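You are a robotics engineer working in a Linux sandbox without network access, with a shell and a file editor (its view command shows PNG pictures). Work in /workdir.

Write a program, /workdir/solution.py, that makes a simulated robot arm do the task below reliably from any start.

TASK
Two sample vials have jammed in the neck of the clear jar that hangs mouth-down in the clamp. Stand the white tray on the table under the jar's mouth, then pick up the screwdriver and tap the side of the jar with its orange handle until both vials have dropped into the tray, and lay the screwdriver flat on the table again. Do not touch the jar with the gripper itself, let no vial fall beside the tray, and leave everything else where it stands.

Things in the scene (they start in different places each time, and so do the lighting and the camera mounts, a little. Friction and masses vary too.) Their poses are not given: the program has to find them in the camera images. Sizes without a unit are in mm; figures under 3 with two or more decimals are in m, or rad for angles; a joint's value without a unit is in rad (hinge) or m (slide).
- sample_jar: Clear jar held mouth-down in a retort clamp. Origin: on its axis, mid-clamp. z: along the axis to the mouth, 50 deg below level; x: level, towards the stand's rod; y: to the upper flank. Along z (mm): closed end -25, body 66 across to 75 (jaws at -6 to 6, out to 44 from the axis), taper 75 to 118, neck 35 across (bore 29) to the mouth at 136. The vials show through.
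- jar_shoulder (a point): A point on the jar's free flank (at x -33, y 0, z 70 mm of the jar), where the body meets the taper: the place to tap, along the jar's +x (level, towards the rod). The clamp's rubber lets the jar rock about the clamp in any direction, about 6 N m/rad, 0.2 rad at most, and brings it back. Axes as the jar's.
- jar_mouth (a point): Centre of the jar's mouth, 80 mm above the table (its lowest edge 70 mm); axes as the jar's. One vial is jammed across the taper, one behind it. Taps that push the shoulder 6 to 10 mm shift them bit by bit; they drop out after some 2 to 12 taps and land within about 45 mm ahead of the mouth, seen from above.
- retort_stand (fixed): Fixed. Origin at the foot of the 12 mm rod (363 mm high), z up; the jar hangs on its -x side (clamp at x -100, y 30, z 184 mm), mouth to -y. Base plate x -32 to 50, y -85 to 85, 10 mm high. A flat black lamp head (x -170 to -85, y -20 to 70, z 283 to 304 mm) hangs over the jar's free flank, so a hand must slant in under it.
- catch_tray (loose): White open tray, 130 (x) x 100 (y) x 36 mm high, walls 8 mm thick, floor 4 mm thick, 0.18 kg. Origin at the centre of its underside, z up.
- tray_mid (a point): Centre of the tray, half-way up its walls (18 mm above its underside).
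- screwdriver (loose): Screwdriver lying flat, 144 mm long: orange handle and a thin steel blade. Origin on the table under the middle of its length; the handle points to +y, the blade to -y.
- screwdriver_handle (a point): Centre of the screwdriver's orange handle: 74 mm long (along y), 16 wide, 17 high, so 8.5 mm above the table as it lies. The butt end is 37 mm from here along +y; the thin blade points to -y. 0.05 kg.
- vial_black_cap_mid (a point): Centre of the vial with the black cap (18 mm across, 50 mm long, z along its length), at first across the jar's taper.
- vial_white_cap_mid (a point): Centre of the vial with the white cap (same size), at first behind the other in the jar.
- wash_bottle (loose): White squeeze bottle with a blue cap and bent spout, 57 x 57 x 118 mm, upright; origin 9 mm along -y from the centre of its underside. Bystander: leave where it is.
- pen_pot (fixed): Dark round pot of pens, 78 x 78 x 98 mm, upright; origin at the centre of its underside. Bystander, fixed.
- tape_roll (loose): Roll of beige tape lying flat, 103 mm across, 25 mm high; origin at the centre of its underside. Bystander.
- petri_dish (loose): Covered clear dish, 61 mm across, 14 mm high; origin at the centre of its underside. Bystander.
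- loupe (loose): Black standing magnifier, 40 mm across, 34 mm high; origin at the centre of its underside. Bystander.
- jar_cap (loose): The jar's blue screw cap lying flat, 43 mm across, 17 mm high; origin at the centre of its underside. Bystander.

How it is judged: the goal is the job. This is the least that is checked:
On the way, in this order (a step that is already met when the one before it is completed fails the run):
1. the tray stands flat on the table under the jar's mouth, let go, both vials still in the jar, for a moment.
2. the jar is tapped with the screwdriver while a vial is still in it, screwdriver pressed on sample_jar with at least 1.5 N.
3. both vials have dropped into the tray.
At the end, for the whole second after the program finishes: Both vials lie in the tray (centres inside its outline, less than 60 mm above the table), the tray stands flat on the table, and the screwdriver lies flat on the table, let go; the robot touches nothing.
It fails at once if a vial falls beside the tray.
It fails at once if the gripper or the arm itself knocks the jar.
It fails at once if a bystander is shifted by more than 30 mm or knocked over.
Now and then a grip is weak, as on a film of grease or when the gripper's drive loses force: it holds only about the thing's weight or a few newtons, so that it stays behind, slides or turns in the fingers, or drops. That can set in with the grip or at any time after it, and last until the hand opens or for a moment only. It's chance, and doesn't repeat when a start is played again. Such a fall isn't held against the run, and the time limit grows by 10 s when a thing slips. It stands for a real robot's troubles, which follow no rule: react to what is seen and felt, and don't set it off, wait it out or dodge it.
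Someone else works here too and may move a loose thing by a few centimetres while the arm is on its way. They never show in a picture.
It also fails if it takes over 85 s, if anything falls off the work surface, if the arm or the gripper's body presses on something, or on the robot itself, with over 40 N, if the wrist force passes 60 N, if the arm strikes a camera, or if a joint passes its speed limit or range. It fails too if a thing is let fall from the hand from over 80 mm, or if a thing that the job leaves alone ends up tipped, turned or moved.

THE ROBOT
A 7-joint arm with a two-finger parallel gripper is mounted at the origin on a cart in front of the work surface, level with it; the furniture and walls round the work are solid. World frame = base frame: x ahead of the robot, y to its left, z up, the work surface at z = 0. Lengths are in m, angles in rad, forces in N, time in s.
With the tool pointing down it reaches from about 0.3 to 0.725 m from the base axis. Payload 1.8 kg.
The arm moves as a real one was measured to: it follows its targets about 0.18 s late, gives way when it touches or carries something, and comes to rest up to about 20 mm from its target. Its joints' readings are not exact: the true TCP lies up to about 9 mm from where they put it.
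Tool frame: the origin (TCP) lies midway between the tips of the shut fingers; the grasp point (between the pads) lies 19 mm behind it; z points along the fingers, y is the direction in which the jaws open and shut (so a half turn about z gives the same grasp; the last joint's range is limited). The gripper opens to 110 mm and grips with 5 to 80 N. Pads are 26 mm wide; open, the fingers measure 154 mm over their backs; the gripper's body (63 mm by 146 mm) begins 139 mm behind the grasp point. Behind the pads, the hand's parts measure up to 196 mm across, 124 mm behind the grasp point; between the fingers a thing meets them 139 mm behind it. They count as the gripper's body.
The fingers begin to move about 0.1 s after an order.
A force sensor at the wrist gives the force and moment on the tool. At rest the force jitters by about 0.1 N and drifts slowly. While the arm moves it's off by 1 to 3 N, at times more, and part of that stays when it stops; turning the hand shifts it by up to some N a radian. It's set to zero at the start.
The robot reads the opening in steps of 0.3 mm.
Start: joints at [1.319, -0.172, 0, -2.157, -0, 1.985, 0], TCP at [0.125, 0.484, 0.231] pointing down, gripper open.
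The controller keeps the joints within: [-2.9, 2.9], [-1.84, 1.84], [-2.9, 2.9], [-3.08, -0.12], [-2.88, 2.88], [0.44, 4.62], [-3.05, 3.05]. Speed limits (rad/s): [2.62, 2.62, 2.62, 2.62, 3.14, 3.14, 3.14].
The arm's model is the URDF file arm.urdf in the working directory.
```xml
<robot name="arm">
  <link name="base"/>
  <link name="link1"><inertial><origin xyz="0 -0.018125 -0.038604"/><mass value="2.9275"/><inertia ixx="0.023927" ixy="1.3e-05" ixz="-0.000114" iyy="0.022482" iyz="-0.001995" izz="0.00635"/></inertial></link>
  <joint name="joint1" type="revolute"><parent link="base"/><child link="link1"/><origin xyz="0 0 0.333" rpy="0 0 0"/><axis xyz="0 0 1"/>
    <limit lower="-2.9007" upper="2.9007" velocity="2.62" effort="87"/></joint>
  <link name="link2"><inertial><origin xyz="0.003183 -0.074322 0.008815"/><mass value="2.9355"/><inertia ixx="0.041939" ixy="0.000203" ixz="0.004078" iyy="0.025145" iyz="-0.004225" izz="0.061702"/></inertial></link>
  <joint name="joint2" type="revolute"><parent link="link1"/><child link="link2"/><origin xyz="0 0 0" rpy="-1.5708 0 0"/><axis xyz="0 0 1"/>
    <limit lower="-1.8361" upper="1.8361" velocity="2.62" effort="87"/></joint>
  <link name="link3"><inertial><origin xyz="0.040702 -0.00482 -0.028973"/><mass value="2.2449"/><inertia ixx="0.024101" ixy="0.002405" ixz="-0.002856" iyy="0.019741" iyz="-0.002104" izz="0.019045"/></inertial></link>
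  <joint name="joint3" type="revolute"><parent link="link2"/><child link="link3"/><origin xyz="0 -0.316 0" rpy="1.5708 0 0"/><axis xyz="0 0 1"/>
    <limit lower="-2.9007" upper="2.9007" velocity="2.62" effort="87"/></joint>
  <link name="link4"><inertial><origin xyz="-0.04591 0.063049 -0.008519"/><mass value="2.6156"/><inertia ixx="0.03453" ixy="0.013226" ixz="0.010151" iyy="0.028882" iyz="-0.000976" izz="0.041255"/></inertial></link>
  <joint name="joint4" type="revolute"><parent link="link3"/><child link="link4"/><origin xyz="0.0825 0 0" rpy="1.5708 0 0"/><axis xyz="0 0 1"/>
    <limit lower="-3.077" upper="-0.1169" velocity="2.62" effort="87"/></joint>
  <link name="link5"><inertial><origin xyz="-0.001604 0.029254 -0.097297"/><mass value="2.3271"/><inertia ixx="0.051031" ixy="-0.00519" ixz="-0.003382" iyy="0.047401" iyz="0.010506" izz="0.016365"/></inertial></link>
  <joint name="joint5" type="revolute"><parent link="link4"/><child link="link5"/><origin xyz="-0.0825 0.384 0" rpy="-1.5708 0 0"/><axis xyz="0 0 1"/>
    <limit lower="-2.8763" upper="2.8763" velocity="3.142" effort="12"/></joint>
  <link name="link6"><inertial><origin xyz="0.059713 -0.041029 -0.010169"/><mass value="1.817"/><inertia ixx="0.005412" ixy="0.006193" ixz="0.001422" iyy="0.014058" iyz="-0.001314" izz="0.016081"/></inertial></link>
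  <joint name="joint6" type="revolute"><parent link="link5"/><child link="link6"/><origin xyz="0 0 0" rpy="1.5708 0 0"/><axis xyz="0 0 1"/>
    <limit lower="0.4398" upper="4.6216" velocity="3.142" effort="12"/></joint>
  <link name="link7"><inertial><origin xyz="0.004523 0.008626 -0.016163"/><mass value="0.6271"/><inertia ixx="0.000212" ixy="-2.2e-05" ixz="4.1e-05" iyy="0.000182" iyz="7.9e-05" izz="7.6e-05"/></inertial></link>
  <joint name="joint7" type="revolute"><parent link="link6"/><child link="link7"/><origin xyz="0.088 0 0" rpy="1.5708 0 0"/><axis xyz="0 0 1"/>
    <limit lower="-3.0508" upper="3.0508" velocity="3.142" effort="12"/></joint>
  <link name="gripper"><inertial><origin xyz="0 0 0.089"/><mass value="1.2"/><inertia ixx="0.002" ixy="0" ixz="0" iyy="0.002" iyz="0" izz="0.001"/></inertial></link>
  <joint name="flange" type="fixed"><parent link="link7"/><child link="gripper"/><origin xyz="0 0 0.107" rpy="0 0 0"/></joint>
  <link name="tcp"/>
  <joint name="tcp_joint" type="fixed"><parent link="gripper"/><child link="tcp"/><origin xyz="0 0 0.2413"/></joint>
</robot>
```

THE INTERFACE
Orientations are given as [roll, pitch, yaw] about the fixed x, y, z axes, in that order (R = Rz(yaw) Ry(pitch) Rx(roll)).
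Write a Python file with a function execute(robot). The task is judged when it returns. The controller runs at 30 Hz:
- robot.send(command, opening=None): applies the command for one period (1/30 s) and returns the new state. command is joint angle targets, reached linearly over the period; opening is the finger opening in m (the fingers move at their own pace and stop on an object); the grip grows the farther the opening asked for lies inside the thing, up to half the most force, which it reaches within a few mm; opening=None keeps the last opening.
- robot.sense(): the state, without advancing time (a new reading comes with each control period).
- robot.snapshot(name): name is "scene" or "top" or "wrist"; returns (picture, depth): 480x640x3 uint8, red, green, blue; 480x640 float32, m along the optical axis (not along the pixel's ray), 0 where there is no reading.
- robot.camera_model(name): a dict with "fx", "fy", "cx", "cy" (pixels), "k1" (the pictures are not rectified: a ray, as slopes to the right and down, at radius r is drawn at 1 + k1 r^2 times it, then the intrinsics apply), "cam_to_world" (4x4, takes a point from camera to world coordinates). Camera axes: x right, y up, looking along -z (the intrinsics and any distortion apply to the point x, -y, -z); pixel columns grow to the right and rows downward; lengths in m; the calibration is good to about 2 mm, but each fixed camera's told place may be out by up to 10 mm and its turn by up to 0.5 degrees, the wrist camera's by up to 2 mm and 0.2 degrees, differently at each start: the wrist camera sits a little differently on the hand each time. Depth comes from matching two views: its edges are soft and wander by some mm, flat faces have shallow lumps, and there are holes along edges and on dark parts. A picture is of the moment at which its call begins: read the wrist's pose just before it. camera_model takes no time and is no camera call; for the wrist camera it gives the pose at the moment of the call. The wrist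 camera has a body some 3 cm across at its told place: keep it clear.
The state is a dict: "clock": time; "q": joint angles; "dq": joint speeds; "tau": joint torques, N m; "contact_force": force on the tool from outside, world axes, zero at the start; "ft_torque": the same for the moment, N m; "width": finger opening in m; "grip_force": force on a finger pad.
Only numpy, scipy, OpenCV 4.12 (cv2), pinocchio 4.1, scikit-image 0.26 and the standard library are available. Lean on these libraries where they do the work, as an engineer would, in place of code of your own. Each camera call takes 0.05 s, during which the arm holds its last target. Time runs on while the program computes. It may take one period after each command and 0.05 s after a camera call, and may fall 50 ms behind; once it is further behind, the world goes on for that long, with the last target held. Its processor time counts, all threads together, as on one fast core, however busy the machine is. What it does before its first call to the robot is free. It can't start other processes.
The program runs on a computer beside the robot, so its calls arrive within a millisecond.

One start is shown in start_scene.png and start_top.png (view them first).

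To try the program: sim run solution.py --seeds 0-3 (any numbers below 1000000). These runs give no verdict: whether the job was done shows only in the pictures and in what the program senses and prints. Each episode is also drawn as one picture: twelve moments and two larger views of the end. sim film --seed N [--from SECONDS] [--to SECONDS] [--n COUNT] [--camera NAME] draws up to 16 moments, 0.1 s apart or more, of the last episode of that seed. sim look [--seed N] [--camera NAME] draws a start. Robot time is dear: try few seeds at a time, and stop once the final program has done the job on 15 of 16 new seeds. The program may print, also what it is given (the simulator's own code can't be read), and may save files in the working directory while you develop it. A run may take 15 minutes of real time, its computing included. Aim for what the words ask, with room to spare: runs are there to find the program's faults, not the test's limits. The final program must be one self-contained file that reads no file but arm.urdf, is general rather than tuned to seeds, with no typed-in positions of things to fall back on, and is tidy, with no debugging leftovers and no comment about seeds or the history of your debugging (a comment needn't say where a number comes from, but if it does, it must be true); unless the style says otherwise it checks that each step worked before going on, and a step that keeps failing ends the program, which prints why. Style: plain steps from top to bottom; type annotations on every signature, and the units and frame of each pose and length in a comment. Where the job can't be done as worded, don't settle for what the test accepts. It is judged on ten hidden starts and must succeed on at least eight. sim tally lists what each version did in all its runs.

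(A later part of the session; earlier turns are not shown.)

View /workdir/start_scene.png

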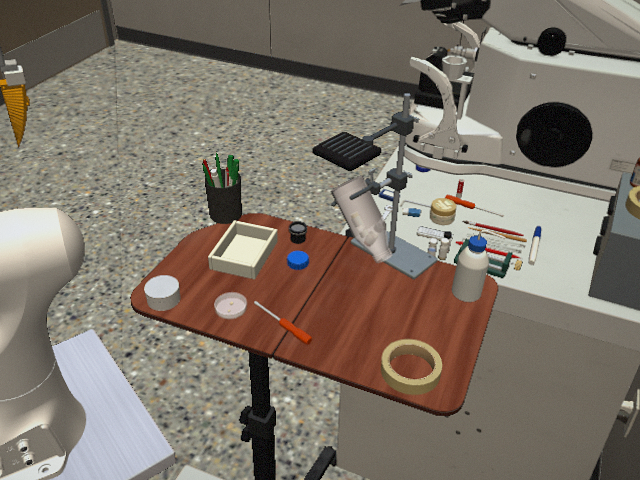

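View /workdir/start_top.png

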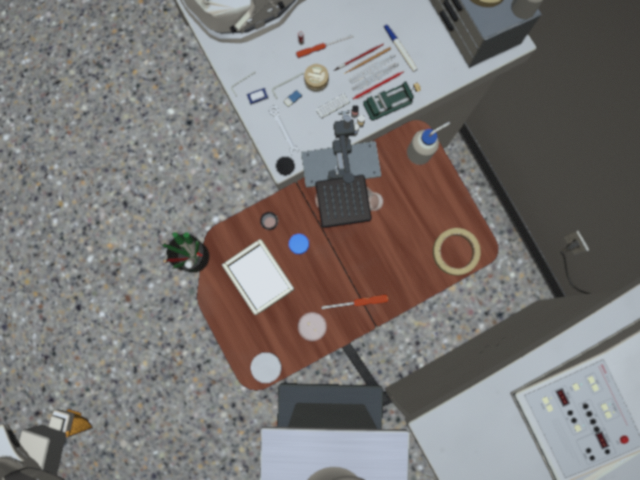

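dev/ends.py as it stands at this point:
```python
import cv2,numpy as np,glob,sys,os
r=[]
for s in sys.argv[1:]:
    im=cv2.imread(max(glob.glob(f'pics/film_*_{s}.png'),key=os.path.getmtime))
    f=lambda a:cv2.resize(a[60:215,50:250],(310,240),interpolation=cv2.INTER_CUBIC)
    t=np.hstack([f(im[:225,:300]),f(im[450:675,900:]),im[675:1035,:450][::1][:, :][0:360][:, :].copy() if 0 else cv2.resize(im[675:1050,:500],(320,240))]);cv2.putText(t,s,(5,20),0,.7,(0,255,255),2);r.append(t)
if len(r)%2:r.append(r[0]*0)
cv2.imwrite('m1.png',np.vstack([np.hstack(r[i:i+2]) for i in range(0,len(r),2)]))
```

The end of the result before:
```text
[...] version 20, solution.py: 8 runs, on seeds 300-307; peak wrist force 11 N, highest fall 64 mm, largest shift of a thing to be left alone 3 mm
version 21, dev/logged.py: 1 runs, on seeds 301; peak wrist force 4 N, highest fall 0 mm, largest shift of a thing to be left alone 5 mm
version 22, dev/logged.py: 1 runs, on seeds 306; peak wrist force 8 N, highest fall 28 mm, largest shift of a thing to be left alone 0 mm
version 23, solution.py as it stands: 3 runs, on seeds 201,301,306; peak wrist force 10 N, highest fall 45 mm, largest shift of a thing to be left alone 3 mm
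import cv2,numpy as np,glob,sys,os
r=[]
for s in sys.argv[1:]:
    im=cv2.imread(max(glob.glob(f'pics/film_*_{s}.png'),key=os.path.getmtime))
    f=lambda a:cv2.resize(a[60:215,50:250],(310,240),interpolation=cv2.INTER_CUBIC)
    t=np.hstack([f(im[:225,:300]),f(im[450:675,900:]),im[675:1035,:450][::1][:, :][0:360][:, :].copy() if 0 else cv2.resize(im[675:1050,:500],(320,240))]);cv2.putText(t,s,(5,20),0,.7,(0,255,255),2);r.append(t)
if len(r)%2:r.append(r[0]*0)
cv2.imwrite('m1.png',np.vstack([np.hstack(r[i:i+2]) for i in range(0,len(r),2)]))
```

```bash
cd /workdir && sed -n 316,685p solution.py
```

```bash
cd /workdir && sim run solution.py --seeds 400-407 | grep -v drawn; python dev/ends.py 400 401 402 403 404 405 406 407
```

```text
    tray, support = fit(points, tray_distance, guess, may_tilt=True)
    within = box_distance(apply(inverse(tray), points), (*-TRAY_HALF, 0), (*TRAY_HALF, 0.04)) < 0
    return tray if support > max(300, 0.5 * within.sum()) else None


def long_axis(points: Array) -> Array:
    return np.linalg.eigh(np.cov(points.T))[1][:, -1]


def handle_pose(centre: Array, axis: Array) -> Array:
    return pose(*centre, pitch=-np.arcsin(axis[2]), yaw=np.arctan2(axis[1], axis[0]))


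def find_screwdriver(view: View) -> Optional[Array]:
    """Pose of the handle of a screwdriver that lies on the table or on something low."""
    low = (view.points[:, 2] > -0.003) & (view.points[:, 2] < 0.07)
    for handle in clusters(view.points[view.orange & low], 0.005):
        if len(handle) < 60:
            break
        axis, centre = long_axis(handle), handle.mean(axis=0)
        first, last = np.percentile((handle - centre) @ axis, [1, 99])
        if not 0.058 < last - first < 0.085:
            continue
        centre += axis * (first + last) / 2
        centre[2] = max(centre[2] - 0.7 * HANDLE_RADIUS, HANDLE_RADIUS)
        # The blade is a thin grey line with nothing grey beside it.
        x, y, z = apply(inverse(handle_pose(centre, axis)), view.points[view.pale]).T
        weight = np.select([np.abs(y) < 0.008, np.abs(y) < 0.016], [1, -1]) * (np.abs(z) < 0.015)
        ahead, behind = (weight[np.abs(x - side * 0.072) < 0.03].sum() for side in (1, -1))
        if max(ahead, behind) >= 8:
            return handle_pose(centre, axis if behind > ahead else -axis)
    return None


def find_held_handle(view: View, hand: Array) -> Optional[Array]:
    """Pose (tool frame) of the handle between the fingers, from its free end."""
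    local = apply(inverse(hand), view.points[view.orange])
    local = local[(np.abs(local[:, 1]) < 0.02) & (np.linalg.norm(local, axis=1) < 0.085)
                  & (local[:, 0] > 0.016)]
    if len(local) < 40:
        return None
    local = local[np.linalg.norm(local - np.median(local, axis=0), axis=1) < 0.035]
    along = np.polyfit(local[:, 0], local[:, 1:], 1)[0]
    axis = np.array([1.0, 0.0, along[1]]) / np.hypot(1.0, along[1])
    centre = local.mean(axis=0)
    butt = centre + axis * np.percentile((local - centre) @ axis, 99)
    frame = handle_pose(butt, axis) @ pose(roll=np.pi)
    return frame @ pose(-HANDLE_HALF_LENGTH, 0.0, -0.75 * HANDLE_RADIUS)


def footprint(points: Array) -> Array:
    """Width and length (m) of the smallest rectangle round the points, seen from above."""
    return np.sort(cv2.minAreaRect((1000 * points[:, :2]).astype(np.float32))[1]) / 1000


def count_vials(view: View, tray: Array) -> int:
    """Vials seen in the tray: two if what lies on its floor spreads further than one vial can."""
    local = apply(inverse(tray), view.points)
    inside = (np.abs(local[:, :2]) < TRAY_HALF - TRAY_WALL - 0.004).all(axis=1)
    local = local[inside & (local[:, 2] > TRAY_FLOOR + 0.008) & (local[:, 2] < 0.060)]
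    pieces = [p for p in clusters(local, 0.003) if len(p) >= 20 and footprint(p)[0] > 0.005]
    if not pieces:
        return 0
    return 2 if (footprint(np.vstack(pieces)) > VIAL_SIZE + 0.010).any() else 1


# ---------------------------------------------------------------- moving

MODEL = pin.buildModelFromUrdf("arm.urdf")
DATA = MODEL.createData()
TCP, FLANGE = MODEL.getFrameId("tcp"), MODEL.getFrameId("gripper")
RATE = 30.0   # Hz
JOINT_LOW, JOINT_HIGH = MODEL.lowerPositionLimit + 0.05, MODEL.upperPositionLimit - 0.05
JOINT_LOW[2], JOINT_HIGH[2] = -1.7, 1.7   # keeps the elbow from swinging far out to the side

# The arm's own controller, estimated from logged motion: springs and dampers on the joints
# (N m/rad, N m s/rad) and on the flange (N/m, N s/m; N m/rad, N m s/rad), and friction (N m).
JOINT_SPRING = np.diag([40.0, 30.0, 50.0, 25.0, 35.0, 25.0, 10.0])
JOINT_DAMPER = np.diag([4.0, 6.0, 5.0, 5.0, 3.0, 2.0, 1.0])
FLANGE_SPRING = np.diag([400.0] * 3 + [15.0] * 3)
FLANGE_DAMPER = np.diag([37.0] * 3 + [2.0] * 3)
FRICTION = np.array([0.72, 0.8, 0.55, 0.85, 0.65, 0.75, 0.42])


def forward(q: Array) -> Array:
    """Tool pose (base frame) at joint angles q."""
    pin.framesForwardKinematics(MODEL, DATA, q)
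    return DATA.oMf[TCP].homogeneous.copy()


def jacobian(q: Array, frame: int) -> Array:
    return pin.computeFrameJacobian(MODEL, DATA, q, frame, pin.LOCAL_WORLD_ALIGNED).copy()


def solve_joints(goal: Array, q: Array, relax: float) -> Array:
    """Joint angles near q for a tool pose (base frame).

    The elbow moves, the more the larger relax is, towards upright and away from the joint limits.
    """
    crowding = np.maximum(JOINT_LOW + 0.12 - q, 0) - np.maximum(q - JOINT_HIGH + 0.12, 0)
    wish = relax * (25 * crowding - 2 * q * (np.arange(7) == 2))
    for _ in range(12):
        now = forward(q)
        error = np.r_[goal[:3, 3] - now[:3, 3], pin.log3(goal[:3, :3] @ now[:3, :3].T)]
        if np.linalg.norm(error) < 1e-5 and not wish.any():
            break
        jac = jacobian(q, TCP)
        q = q + wish + jac.T @ np.linalg.solve(jac @ jac.T + 1e-5 * np.eye(6), error - jac @ wish)
        wish = np.zeros(7)
    if np.linalg.norm(error) > 1e-3 or (q < JOINT_LOW).any() or (q > JOINT_HIGH).any():
        raise Failure("a pose is out of the arm's reach")
    return q


class Arm:
    """The robot, with a servo loop that takes out most of its lag, friction and sag."""

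    def __init__(self, robot: Any) -> None:
        self.robot = robot
        self.state = robot.sense()
        self.planned = deque([np.array(self.state["q"])] * 4, maxlen=4)   # rad, newest last
        self.bias = np.zeros(7)   # N m, learnt steady load
        self.level = np.eye(4)    # base frame to table frame
        self.opening = self.state["width"]

    @property
    def hand(self) -> Array:
        """Measured tool pose."""
        return self.level @ forward(self.state["q"])

    @property
    def aim(self) -> Array:
        """Tool pose last asked for."""
        return self.level @ forward(self.planned[-1])

    @property
    def force(self) -> Array:
        return np.array(self.state["contact_force"])

    def grip_is_weak(self) -> bool:
        return self.state["grip_force"] < 15.0

    def look(self) -> View:
        """Wrist picture; also levels the table frame anew."""
        self.state = self.robot.sense()
        view = read_camera(self.robot, "wrist", forward(self.state["q"])[:3, 3])
        self.level = view.level
        return view

    def step(self, target: Array, push: Optional[Array] = None, learn: bool = True) -> None:
        """One control period towards joint angles target, pressing with the force push (N)."""
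        q = self.state["q"]
        speed = (target - self.planned[-1]) * RATE
        change = (speed - (self.planned[-1] - self.planned[-2]) * RATE) * RATE
        error = (self.planned[0] + self.planned[1]) / 2 - q
        self.planned.append(target)
        jac = jacobian(q, FLANGE)
        spring = JOINT_SPRING + jac.T @ FLANGE_SPRING @ jac
        damper = JOINT_DAMPER + jac.T @ FLANGE_DAMPER @ jac
        if learn:
            self.bias = np.clip(self.bias + 1.5 / RATE * spring @ np.clip(error, -0.01, 0.01), -4, 4)
        torque = (damper @ speed + pin.crba(MODEL, DATA, q) @ np.clip(change, -6, 6) + self.bias
                  + 0.85 * FRICTION * np.tanh((speed + 5 * error) / 0.015))
        if push is not None:
            torque += jacobian(q, TCP)[:3].T @ push
        command = target + 0.5 * error + np.linalg.solve(spring, torque)
        self.state = self.robot.send(np.clip(command, JOINT_LOW - 0.04, JOINT_HIGH + 0.04),
                                     self.opening)

    def wait(self, seconds: float) -> None:
        for _ in range(round(seconds * RATE)):
            self.step(self.planned[-1])

    def settle(self, tolerance: float = 0.003) -> None:
        """Wait, for a second at most, until the hand rests within tolerance (m) of its aim."""
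        self.wait(0.13)
        for _ in range(round(0.9 * RATE)):
            still = np.linalg.norm(jacobian(self.state["q"], TCP)[:3] @ self.state["dq"]) < 0.012
            if still and difference(self.hand, self.aim)[0] < tolerance:
                return
            self.step(self.planned[-1])

    def set_fingers(self, opening: float) -> float:
        """Order an opening (m), wait until the fingers stop, and return where they stopped (m)."""
        self.opening = opening
        self.wait(0.25)
        for _ in range(20):
            before = self.state["width"]
            self.wait(0.1)
            if abs(self.state["width"] - before) < 0.0005:
                break
        return self.state["width"]

    def plan(self, path: list[Array]) -> Array:
        """Joint angles along tool poses that begin at the present aim."""
        joints = [self.planned[-1]]
        for before, goal in zip(path, path[1:]):
            distance, angle = difference(before, goal)
            relax = min(8 * distance + angle, 0.2)
            joints.append(solve_joints(inverse(self.level) @ goal, joints[-1], relax))
        return np.array(joints)

    def follow(self, path: list[Array], speed: float,
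               stop: Optional[Callable[[], bool]] = None) -> bool:
        """Run along a path at a mean speed (m/s); False if stop() cut the move short."""
        joints = self.plan(path)
        length = sum(difference(a, b)[0] for a, b in zip(path, path[1:]))
        steepest = np.abs(np.diff(joints, axis=0)).max(axis=0) * (len(joints) - 1)
        duration = max(length / speed, (2.9 * steepest / MODEL.velocityLimit).max(),
                       1.2 * np.sqrt(steepest[:6].max()), 0.3)
        spline = CubicSpline(np.linspace(0, 1, len(joints)), joints)
        for target in spline(ease(np.linspace(0, 1, int(duration * RATE) + 2)[1:])):
            self.step(target)
            if stop is not None and stop():
                self.brake()
                return False
        return True

    def brake(self) -> None:
        stride = self.planned[-1] - self.planned[-2]
        steps = int(np.abs(stride).max() * RATE / 0.15)
        for share in np.linspace(1, 0, steps + 2)[1:]:
            self.step(self.planned[-1] + share * stride)

    def move(self, goal: Array, speed: float = 0.15,
             stop: Optional[Callable[[], bool]] = None) -> bool:
        """Move the tool in a straight line; False if stop() cut the move short."""
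        return self.follow(line(self.aim, goal), speed, stop)

    def lower(self, goal: Array, speed: float = 0.06) -> bool:
        """Move down to goal; False, and no longer pressing, if something was in the way."""
        before = self.force[2]

        def blocked() -> bool:
            return self.force[2] - before > 7.0

        if self.move(goal, speed, blocked):
            self.settle(0.002)
            if not blocked():
                return True
        self.move(raised(self.hand, 0.002))
        return False


def line(start: Array, goal: Array, count: int = 25) -> list[Array]:
    """Poses along a straight line, turning evenly."""
    turn = pin.log3(goal[:3, :3] @ start[:3, :3].T)
    path = []
    for share in np.linspace(0, 1, count):
        between = (1 - share) * start + share * goal
        between[:3, :3] = pin.exp3(share * turn) @ start[:3, :3]
        path.append(between)
    return path


@dataclass
class Scene:
    """What is known of the things that stay where they are."""
    stand: Array     # pose
    tall: cKDTree    # points (m) on bystanders too tall to carry anything over
    free: Array      # points (m) on the table where only the screwdriver lay, or nothing

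    def clearance(self, points: Array) -> float:
        """Least distance (m) from points to the stand, the jar or a tall bystander."""
        return float(min(stand_distance(apply(inverse(self.stand), points)).min(),
                         self.tall.query(points, distance_upper_bound=0.05)[0].min()))


def route(arm: Arm, scene: Scene, goal: Array, outline: Array) -> list[Array]:
    """Tool poses to goal that are within reach and keep outline (points, tool frame) clear.

    The line is bowed as little as it takes to pass the stand or to spare the elbow.
    """
    start = arm.aim
    at_start, at_goal = (scene.clearance(apply(end, outline)) for end in (start, goal))
    if at_goal < min(0.008, at_start - 0.003):
        raise Failure("there is no room for the hand where it has to go")
    at_ends = min(at_start, at_goal)
    straight = line(start, goal)
    bow = np.sin(np.linspace(0, np.pi, len(straight)))
    swerves = lattice(0.02 * np.arange(-7, 5), [0.0, -0.03, -0.06], [0.0])   # m, stand frame
    for needed in (min(0.025, at_ends - 0.003), min(0.014, at_ends - 0.006)):
        for swerve in sorted(swerves @ scene.stand[:3, :3].T, key=np.linalg.norm):
            path = [pose(*share * swerve) @ p for share, p in zip(bow, straight)]
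            if scene.clearance(np.vstack([apply(p, outline) for p in path])) >= needed:
                with suppress(Failure):
                    arm.plan(path)
                    return path
    raise Failure("there is no free path within the arm's reach")


def travel(arm: Arm, scene: Scene, goal: Array, speed: float = 0.22,
           load: Optional[Array] = None, stop: Optional[Callable[[], bool]] = None) -> bool:
    """Move to goal carrying load (points, tool frame); False if stop() cut the move short."""
    outline = hand_outline(max(arm.opening, arm.state["width"]))
    if load is not None:
        outline = np.vstack([outline, load])
    return arm.follow(route(arm, scene, goal, outline), speed, stop)


def is_reachable(arm: Arm, scene: Scene, grasp: Array) -> bool:
    """Can the hand hover over a grasp pose and come down to it, with room to spare?"""
    hover, outline = raised(grasp, HOVER), hand_outline(arm.opening)
    if scene.clearance(np.vstack([apply(grasp, outline), apply(hover, outline)])) < 0.015:
        return False
    try:
        joints = arm.plan(route(arm, scene, hover, outline) + line(hover, grasp, 5))
    except Failure:
        return False
    return bool(np.minimum(joints[-5:] - JOINT_LOW, JOINT_HIGH - joints[-5:]).min() > 0.03)


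# ---------------------------------------------------------------- steps: looking and reaching

def survey(arm: Arm) -> tuple[Scene, Array, Array]:
    """Find everything from above; returns the scene and the tray's and the handle's poses."""
    view = read_camera(arm.robot, "top", np.zeros(3))
    stand, tray, handle = find_stand(view), find_tray(view), find_screwdriver(view)
    if tray is None or handle is None:
        raise Failure("the tray or the screwdriver is not to be seen")
    local = apply(inverse(stand), view.points)
    off_stand = np.hypot(local[:, 0] + 0.07, local[:, 1]) > 0.15
    off_robot = view.points[:, 0] > arm.hand[0, 3] + 0.18
    tall = view.points[(view.points[:, 2] > 0.06) & off_stand & off_robot]
    vacated = box_distance(apply(inverse(handle), view.points), (-0.112, -0.014, -0.02),
                           (0.042, 0.014, 0.02)) < 0
    return Scene(stand, cKDTree(tall), view.points[view.wood | vacated]), tray, handle


def look_at_jar(arm: Arm, scene: Scene) -> None:
    """Take the empty hand to the lookout and measure the stand from there."""
    arm.opening = TRAY_OPENING
    travel(arm, scene, scene.stand @ LOOKOUT, speed=0.3)
    arm.settle(0.01)
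    scene.stand = refine_stand(arm.look(), scene.stand)


def search(arm: Arm, scene: Scene, find: Callable[[View], Optional[Array]], name: str) -> Array:
    """Pose of a thing, looked for from where the hand is, then from higher up with all cameras."""
    found = find(arm.look())
    for x, y in ((-0.30, -0.06), (-0.28, 0.12)):   # m, stand frame
        if found is None:
            travel(arm, scene, scene.stand @ hand_pose(x, y, 0.20, slant=0.2))
            arm.settle(0.01)
            found = find(arm.look())
        for camera in ("scene", "top"):
            if found is None:
                found = find(read_camera(arm.robot, camera, scene.stand[:3, 3]))
    if found is None:
        raise Failure(f"the {name} is lost")
    return found


def reach_for(arm: Arm, scene: Scene, thing: Array, find: Callable[[View], Optional[Array]],
              grasp_of: Callable[[Array], Array], opening: float, name: str) -> tuple[Array, bool]:
    """Hover until a thing is seen right below, then lower the fingers, opening (m) apart.

    Returns the thing's pose, and whether the fingers came down without meeting anything.
    """
    grasp = grasp_of(thing)
    for _ in range(ATTEMPTS):
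        travel(arm, scene, raised(grasp, HOVER))
        arm.settle(0.006)
        thing = search(arm, scene, find, name)
        grasp = grasp_of(thing)
        distance, angle = difference(raised(grasp, HOVER), arm.aim)
        if distance < 0.010 and angle < 0.15:
            arm.opening = opening
            return thing, arm.lower(grasp, 0.07)
    raise Failure(f"the {name} does not lie still")
```

```text
seed 400: ran (39.9 s, 1.07 s of it while the program computed)
  peaks (forces smoothed over 0.04 s; joint_speed as a share of its limit): {'wrist_N': 7.66, 'joint_speed': 0.65}
  printed:
    Done: both vials are in the tray and the screwdriver lies on the table.
seed 401: ran (40.99 s, 0.61 s of it while the program computed)
  peaks (forces smoothed over 0.04 s; joint_speed as a share of its limit): {'wrist_N': 9.18, 'joint_speed': 0.65}; upsets: ['catch_tray was moved 19 mm at 5.0 s']
  printed:
    Done: both vials are in the tray and the screwdriver lies on the table.
seed 402: ran (42.23 s, 0.96 s of it while the program computed)
  peaks (forces smoothed over 0.04 s; joint_speed as a share of its limit): {'wrist_N': 7.27, 'joint_speed': 0.65}; upsets: ['catch_tray was moved 20 mm at 1.4 s']
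  printed:
    Done: both vials are in the tray and the screwdriver lies on the table.
seed 403: ran (44.86 s, 0.84 s of it while the program computed)
  peaks (forces smoothed over 0.04 s; joint_speed as a share of its limit): {'wrist_N': 7.74, 'joint_speed': 0.65}; upsets: ['catch_tray was moved 28 mm at 1.6 s']
  printed:
    Done: both vials are in the tray and the screwdriver lies on the table.
seed 404: ran (41.18 s, 0.72 s of it while the program computed)
  peaks (forces smoothed over 0.04 s; joint_speed as a share of its limit): {'wrist_N': 7.0, 'joint_speed': 0.65}; upsets: ['catch_tray was moved 27 mm at 1.8 s']
  printed:
    Done: both vials are in the tray and the screwdriver lies on the table.
seed 405: ran (44.77 s, 0.57 s of it while the program computed)
  peaks (forces smoothed over 0.04 s; joint_speed as a share of its limit): {'wrist_N': 13.92, 'joint_speed': 0.65}
  printed:
    The screwdriver did not come up in the fingers.
    Done: both vials are in the tray and the screwdriver lies on the table.
seed 406: ran (48.48 s, 0.85 s of it while the program computed)
  peaks (forces smoothed over 0.04 s; joint_speed as a share of its limit): {'wrist_N': 7.02, 'joint_speed': 0.65}
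  printed:
    Done: both vials are in the tray and the screwdriver lies on the table.
seed 407: ran (45.23 s, 0.76 s of it while the program computed)
  peaks (forces smoothed over 0.04 s; joint_speed as a share of its limit): {'wrist_N': 7.14, 'joint_speed': 0.65}
  printed:
    Done: both vials are in the tray and the screwdriver lies on the table.
8 run
```

View /workdir/m1.png

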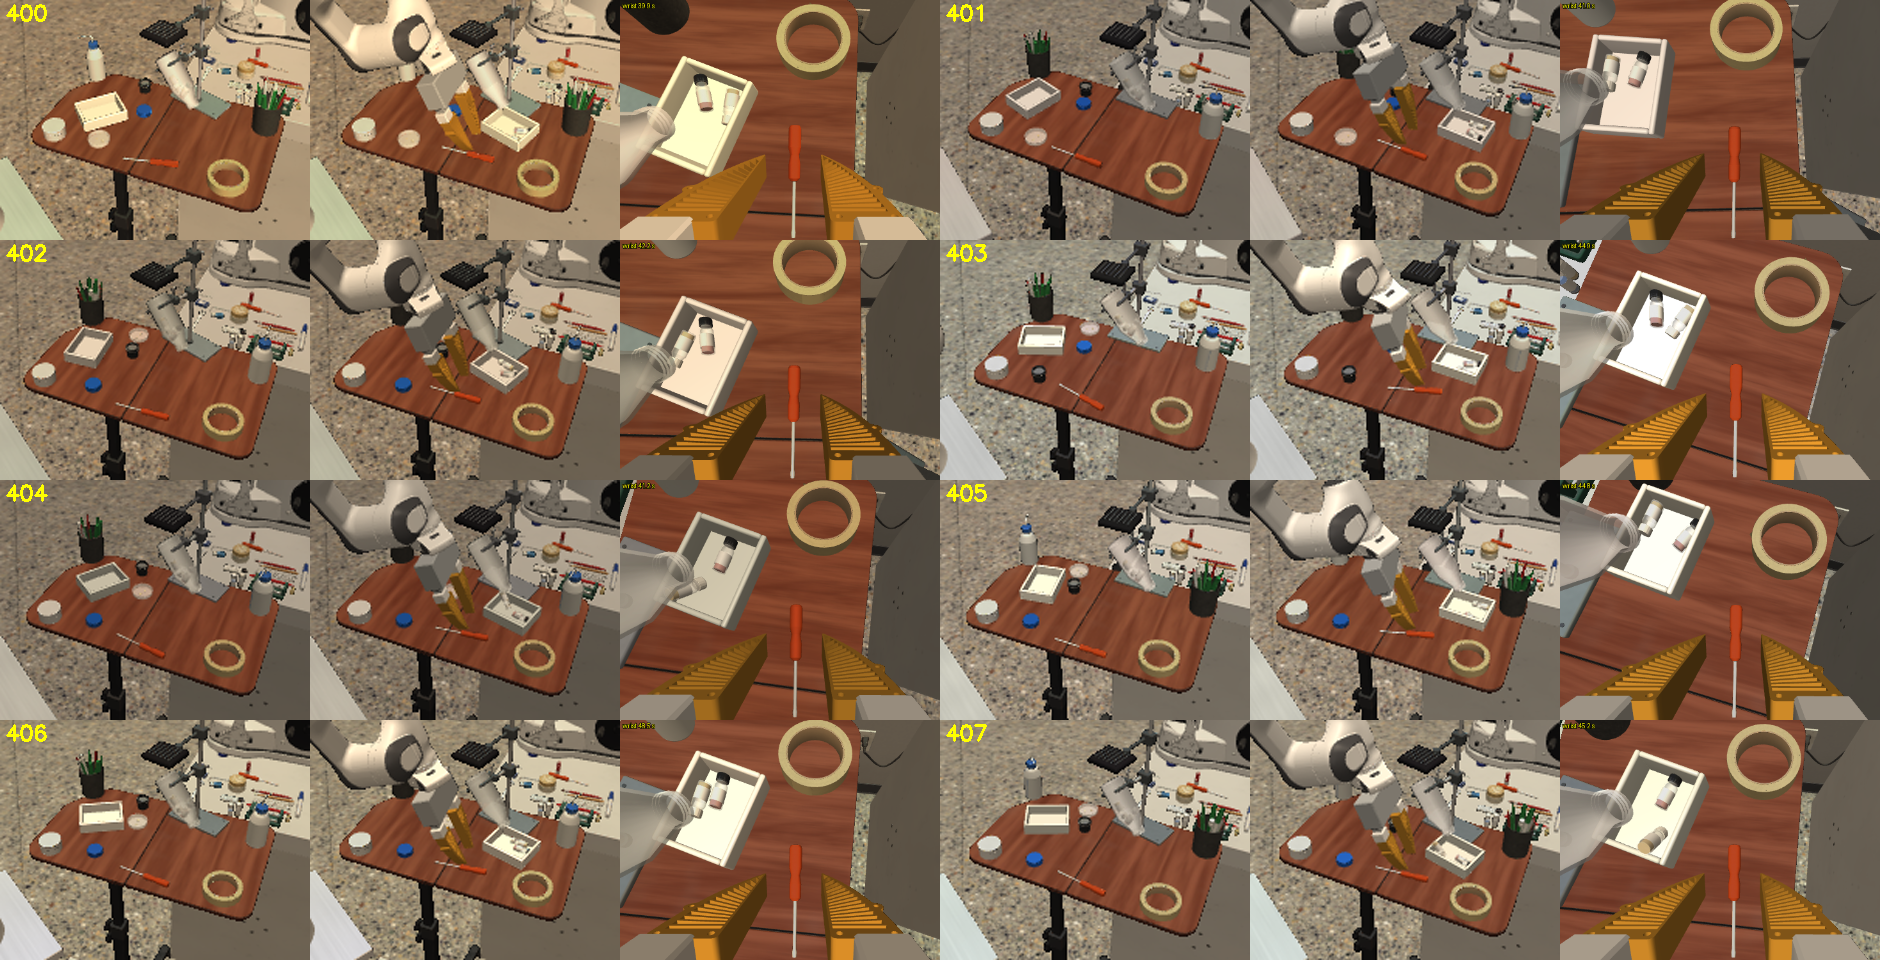

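```bash
cd /workdir && sim film --seed 404 --from 30 --to 42 --n 6 --camera wrist; sim film --seed 405 --from 20 --to 30 --n 12 --camera wrist; sim film --seed 404 --from 40 --to 41.2 --n 1 --camera scene; ls -t pics | head
```

```text
picture: /workdir/pics/part_11_404.png
picture: /workdir/pics/part_12_405.png
picture: /workdir/pics/part_13_404.png
part_13_404.png
part_12_405.png
part_11_404.png
film_112_407.png
film_112_406.png
film_112_405.png
film_112_404.png
film_112_403.png
film_112_402.png
film_112_401.png
```

View /workdir/pics/part_11_404.png

View /workdir/pics/part_12_405.png

View /workdir/pics/part_13_404.png

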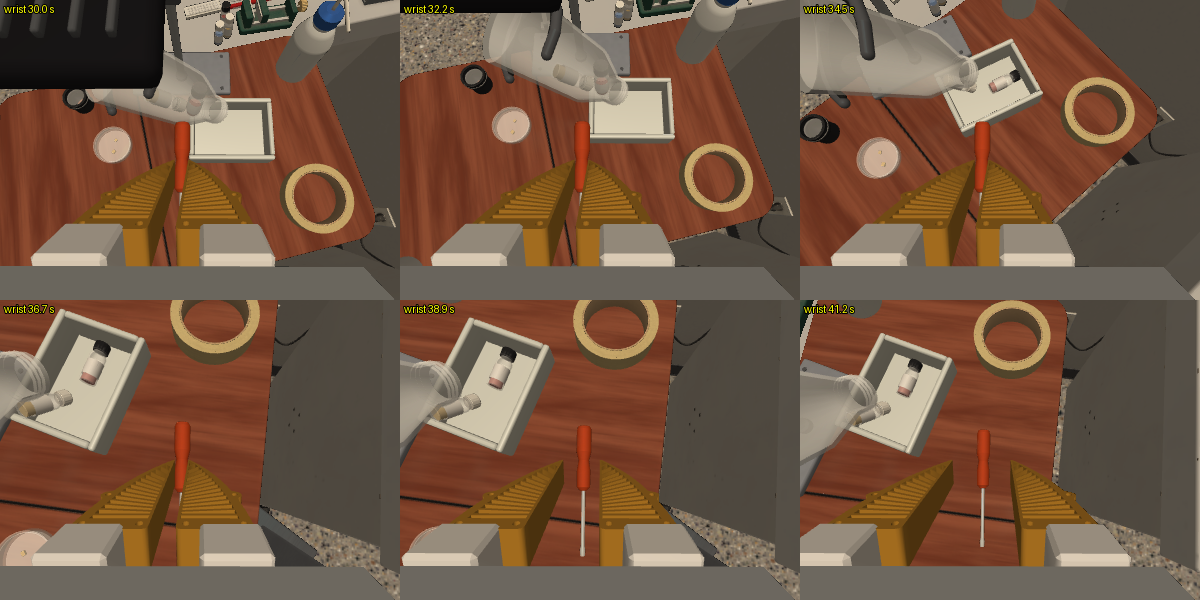

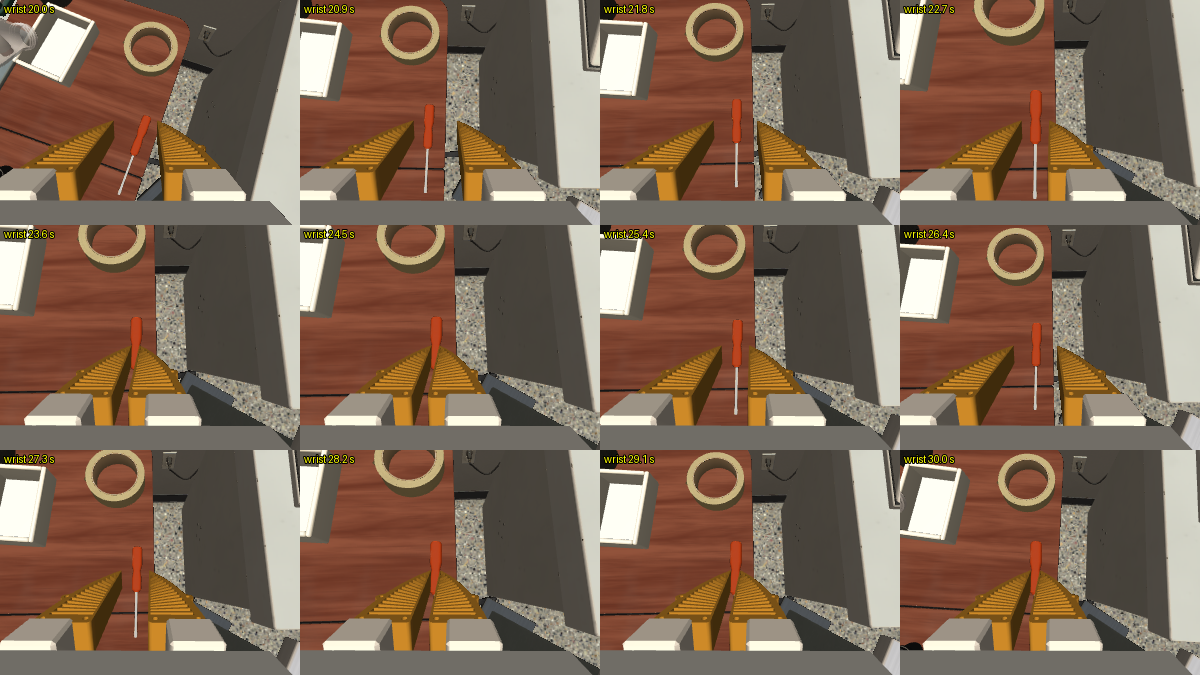

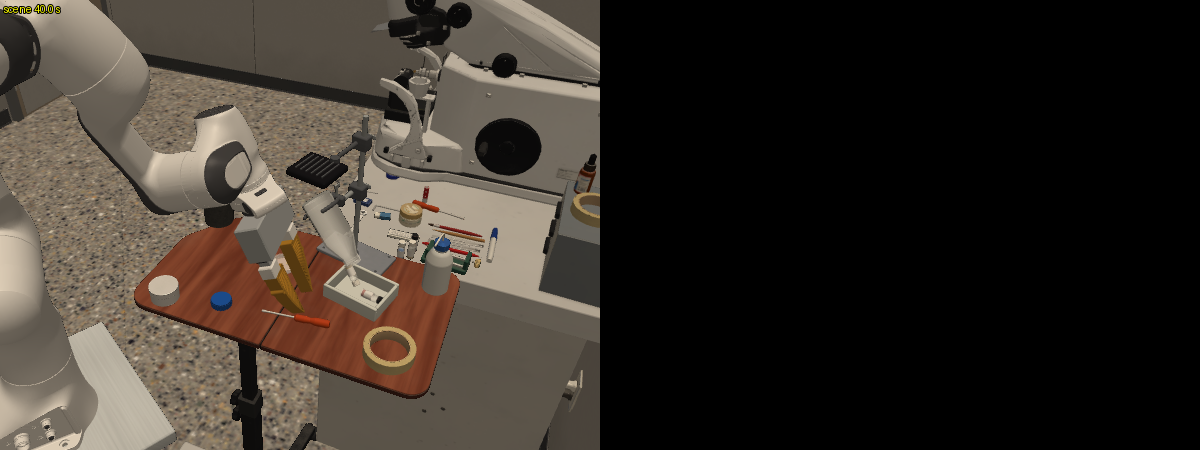

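```bash
cd /workdir && sim run solution.py --seeds 408-415 | grep -v drawn; python dev/ends.py 408 409 410 411 412 413 414 415
```

View /workdir/m1.png

```text
seed 408: ran (34.71 s, 0.57 s of it while the program computed)
  peaks (forces smoothed over 0.04 s; joint_speed as a share of its limit): {'wrist_N': 6.14, 'joint_speed': 0.64}; upsets: ['catch_tray was moved 26 mm at 1.4 s']
  printed:
    Done: both vials are in the tray and the screwdriver lies on the table.
seed 409: ran (45.83 s, 0.72 s of it while the program computed)
  peaks (forces smoothed over 0.04 s; joint_speed as a share of its limit): {'wrist_N': 8.14, 'joint_speed': 0.65}
  printed:
    The tray slipped.
    Done: both vials are in the tray and the screwdriver lies on the table.
seed 410: ran (40.38 s, 0.62 s of it while the program computed)
  peaks (forces smoothed over 0.04 s; joint_speed as a share of its limit): {'wrist_N': 6.25, 'joint_speed': 0.65}
  printed:
    The tray slipped.
    Done: both vials are in the tray and the screwdriver lies on the table.
seed 411: ran (39.63 s, 0.78 s of it while the program computed)
  peaks (forces smoothed over 0.04 s; joint_speed as a share of its limit): {'wrist_N': 7.29, 'joint_speed': 0.65}; upsets: ['catch_tray was moved 29 mm at 1.8 s']
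  printed:
    Done: both vials are in the tray and the screwdriver lies on the table.
seed 412: ran (37.0 s, 0.6 s of it while the program computed)
  peaks (forces smoothed over 0.04 s; joint_speed as a share of its limit): {'wrist_N': 7.0, 'joint_speed': 0.64}
  printed:
    Done: both vials are in the tray and the screwdriver lies on the table.
seed 413: ran (41.27 s, 0.73 s of it while the program computed)
  peaks (forces smoothed over 0.04 s; joint_speed as a share of its limit): {'wrist_N': 6.73, 'joint_speed': 0.64}; upsets: ['catch_tray was moved 29 mm at 1.6 s']
  printed:
    Done: both vials are in the tray and the screwdriver lies on the table.
seed 414: ran (40.33 s, 0.68 s of it while the program computed)
  peaks (forces smoothed over 0.04 s; joint_speed as a share of its limit): {'wrist_N': 6.46, 'joint_speed': 0.64}
  printed:
    Done: both vials are in the tray and the screwdriver lies on the table.
seed 415: ran (38.37 s, 0.72 s of it while the program computed)
  peaks (forces smoothed over 0.04 s; joint_speed as a share of its limit): {'wrist_N': 7.18, 'joint_speed': 0.65}
  printed:
    Done: both vials are in the tray and the screwdriver lies on the table.
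8 run
```

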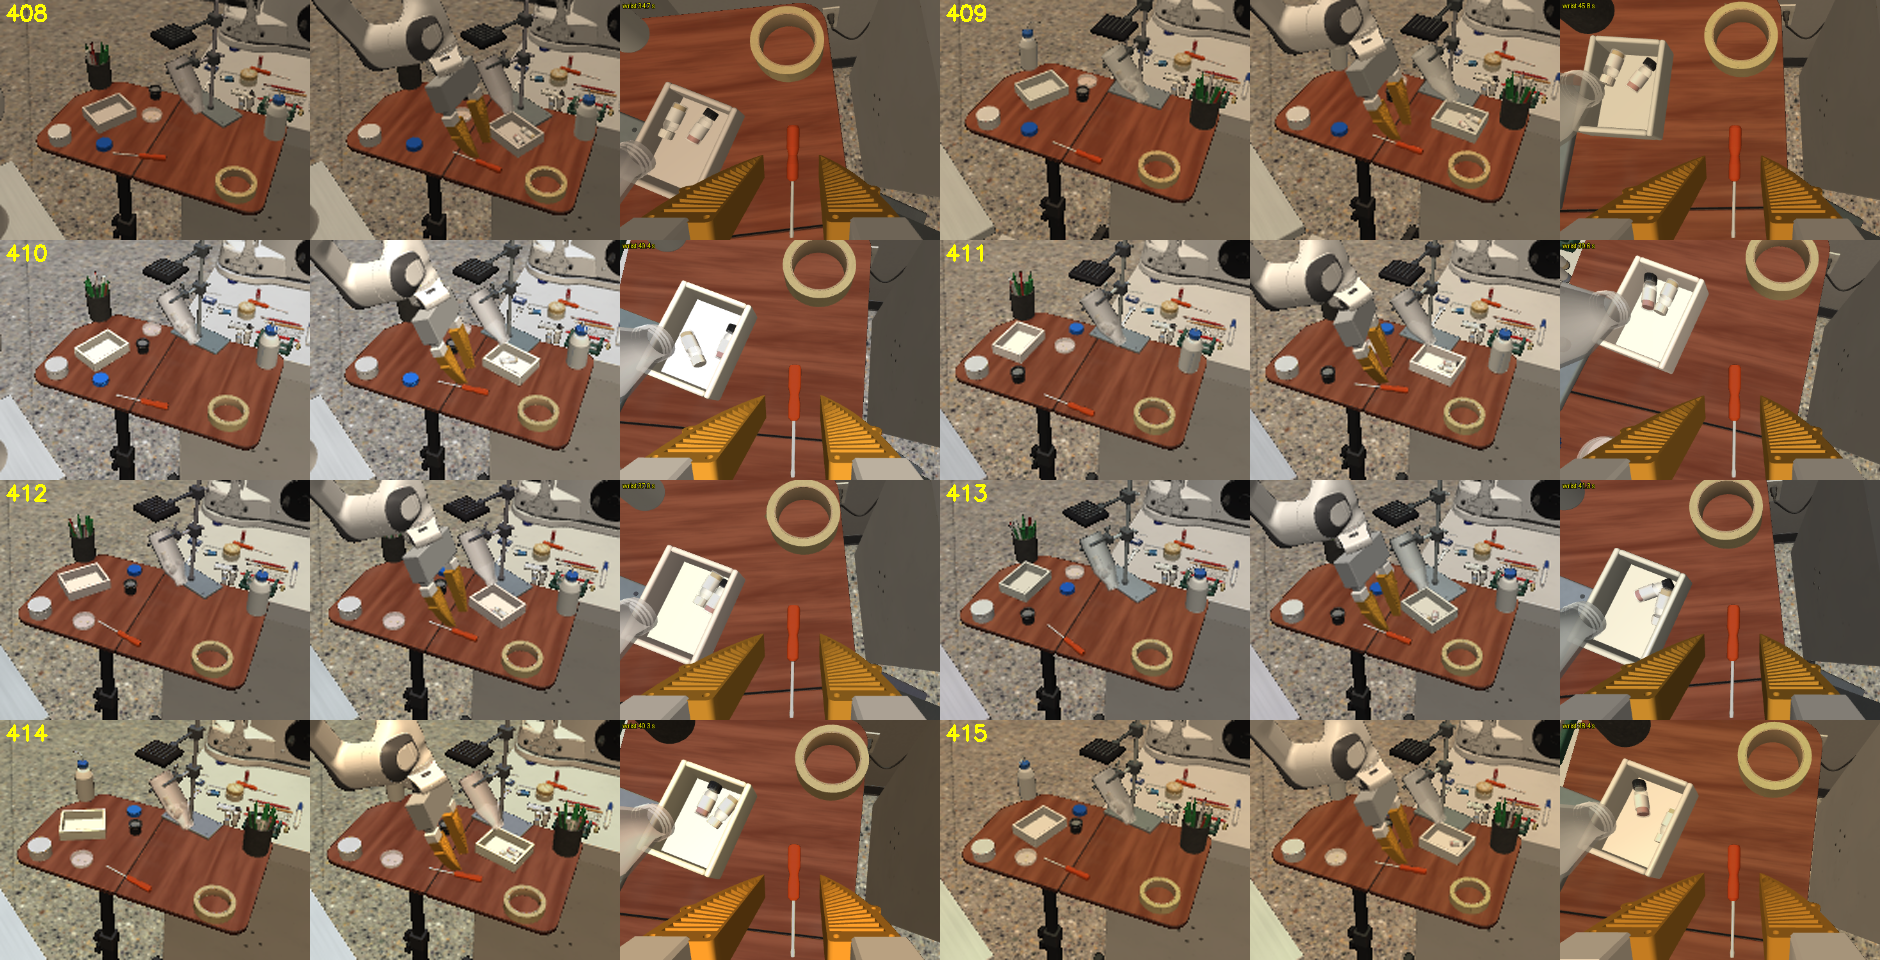

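```bash
cd /workdir && sim film --seed 412 --from 36.5 --to 37 --n 1 --camera top; sim film --seed 415 --from 38 --to 38.3 --n 1 --camera top; sim film --seed 409 --from 7 --to 18 --n 8 --camera scene; sim film --seed 410 --from 7 --to 18 --n 8 --camera scene
python - <<'E'
import cv2,glob,os,numpy as np
g=lambda s:cv2.imread(max(glob.glob(f'pics/part_*_{s}.png'),key=os.path.getmtime))
a=np.hstack([g(412)[:450,:600],g(415)[:450,:600]])
print(g(409).shape)
cv2.imwrite('m2.png',cv2.resize(a,None,fx=1.5,fy=1.5,interpolation=cv2.INTER_CUBIC))
cv2.imwrite('m3.png',np.vstack([g(409),g(410)]))
E
sim tally solution.py | tail -3; awk 'length>101' solution.py; grep -n -i -E "seed|debug|dbg" solution.py; python -m pyflakes solution.py 2>&1 | head
```

View /workdir/m2.png

View /workdir/m3.png

```text
picture: /workdir/pics/part_14_412.png
picture: /workdir/pics/part_15_415.png
picture: /workdir/pics/part_16_409.png
picture: /workdir/pics/part_17_410.png
(900, 1200, 3)
version 21, dev/logged.py: 1 runs, on seeds 301; peak wrist force 4 N, highest fall 0 mm, largest shift of a thing to be left alone 5 mm
version 22, dev/logged.py: 1 runs, on seeds 306; peak wrist force 8 N, highest fall 28 mm, largest shift of a thing to be left alone 0 mm
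version 23, solution.py as it stands: 19 runs, on seeds 201,301,306,400-415; peak wrist force 14 N, highest fall 56 mm, largest shift of a thing to be left alone 3 mm
```

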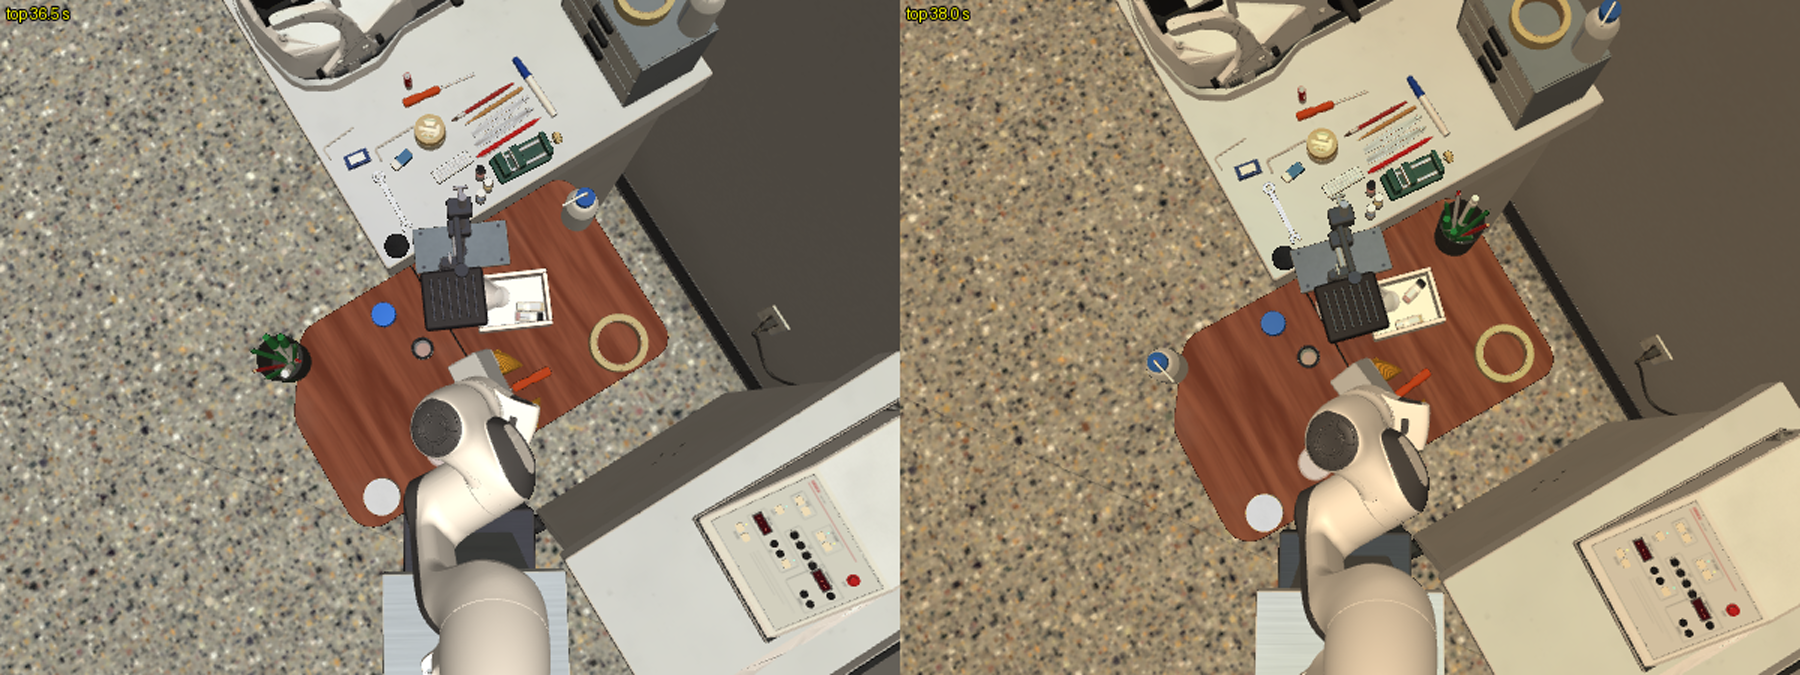

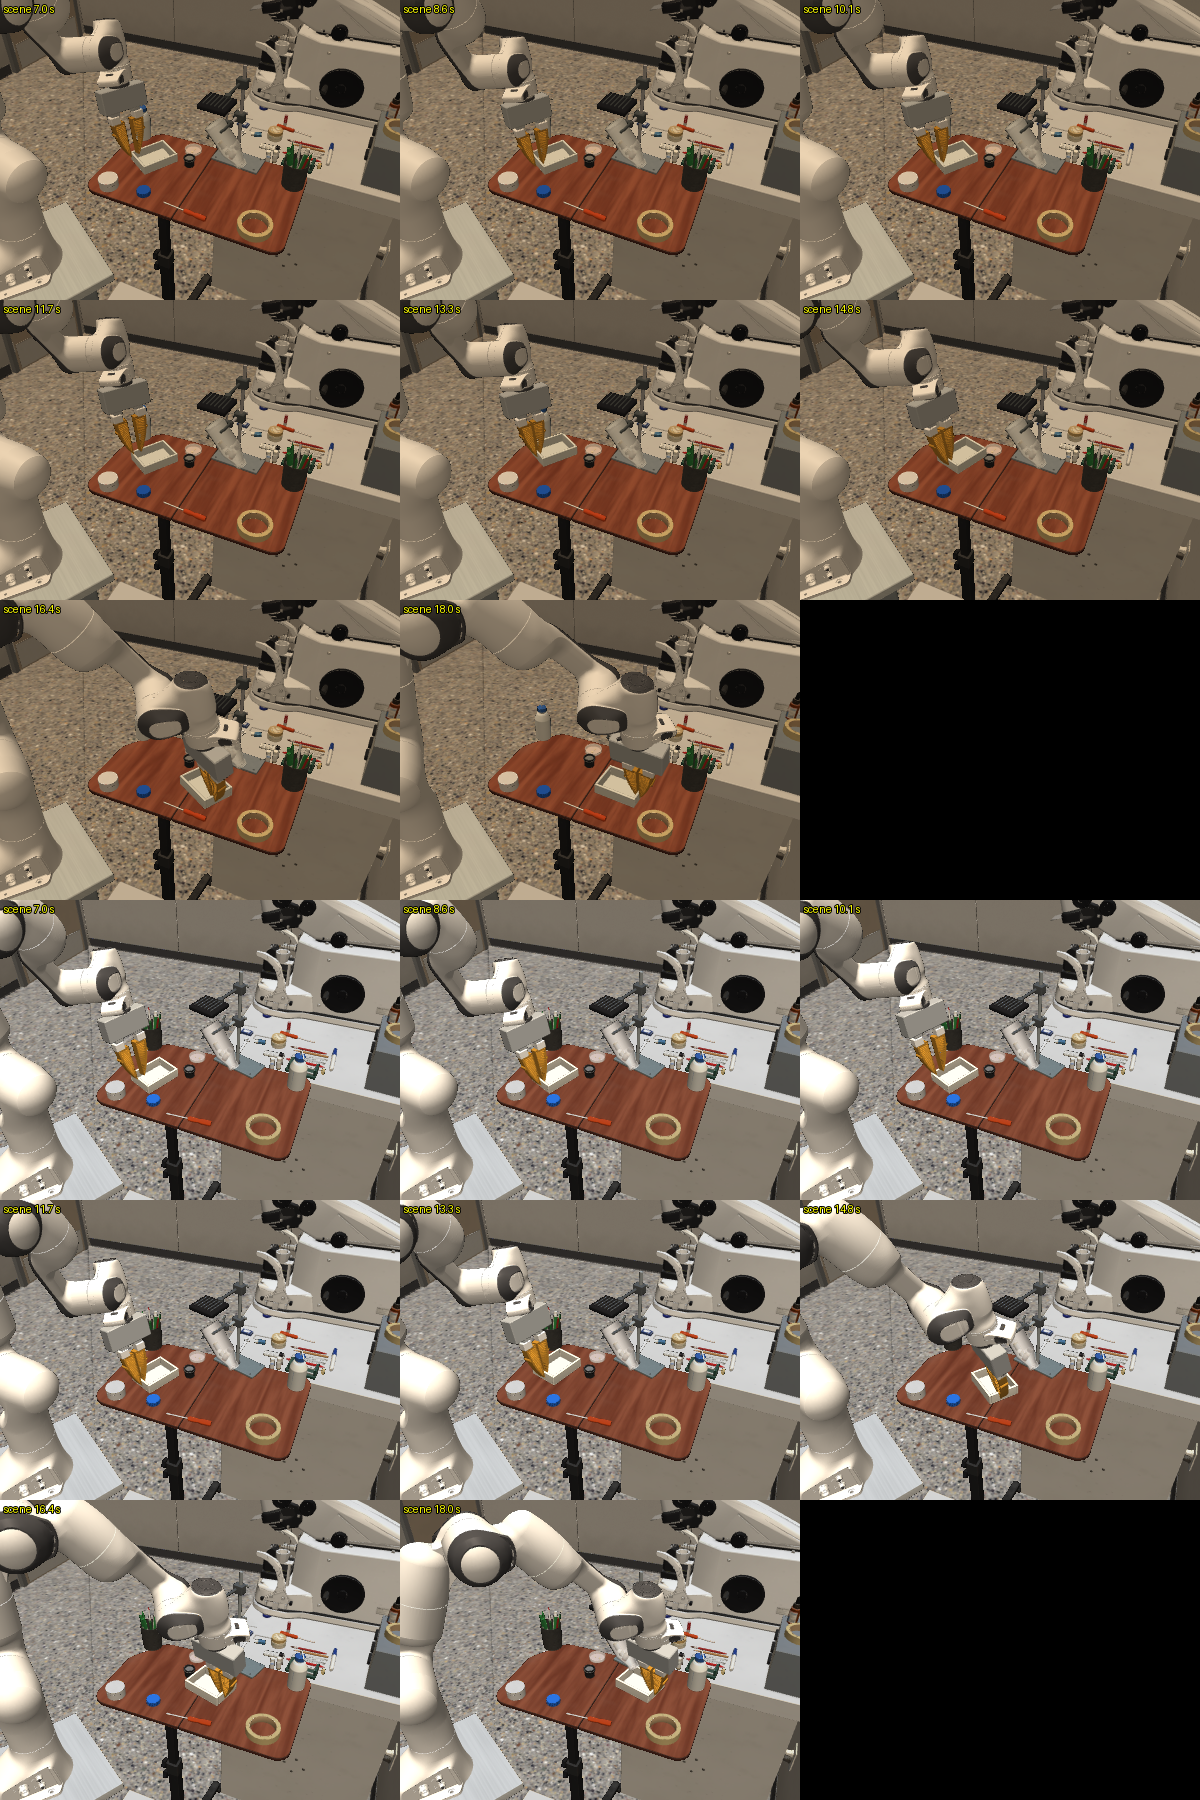

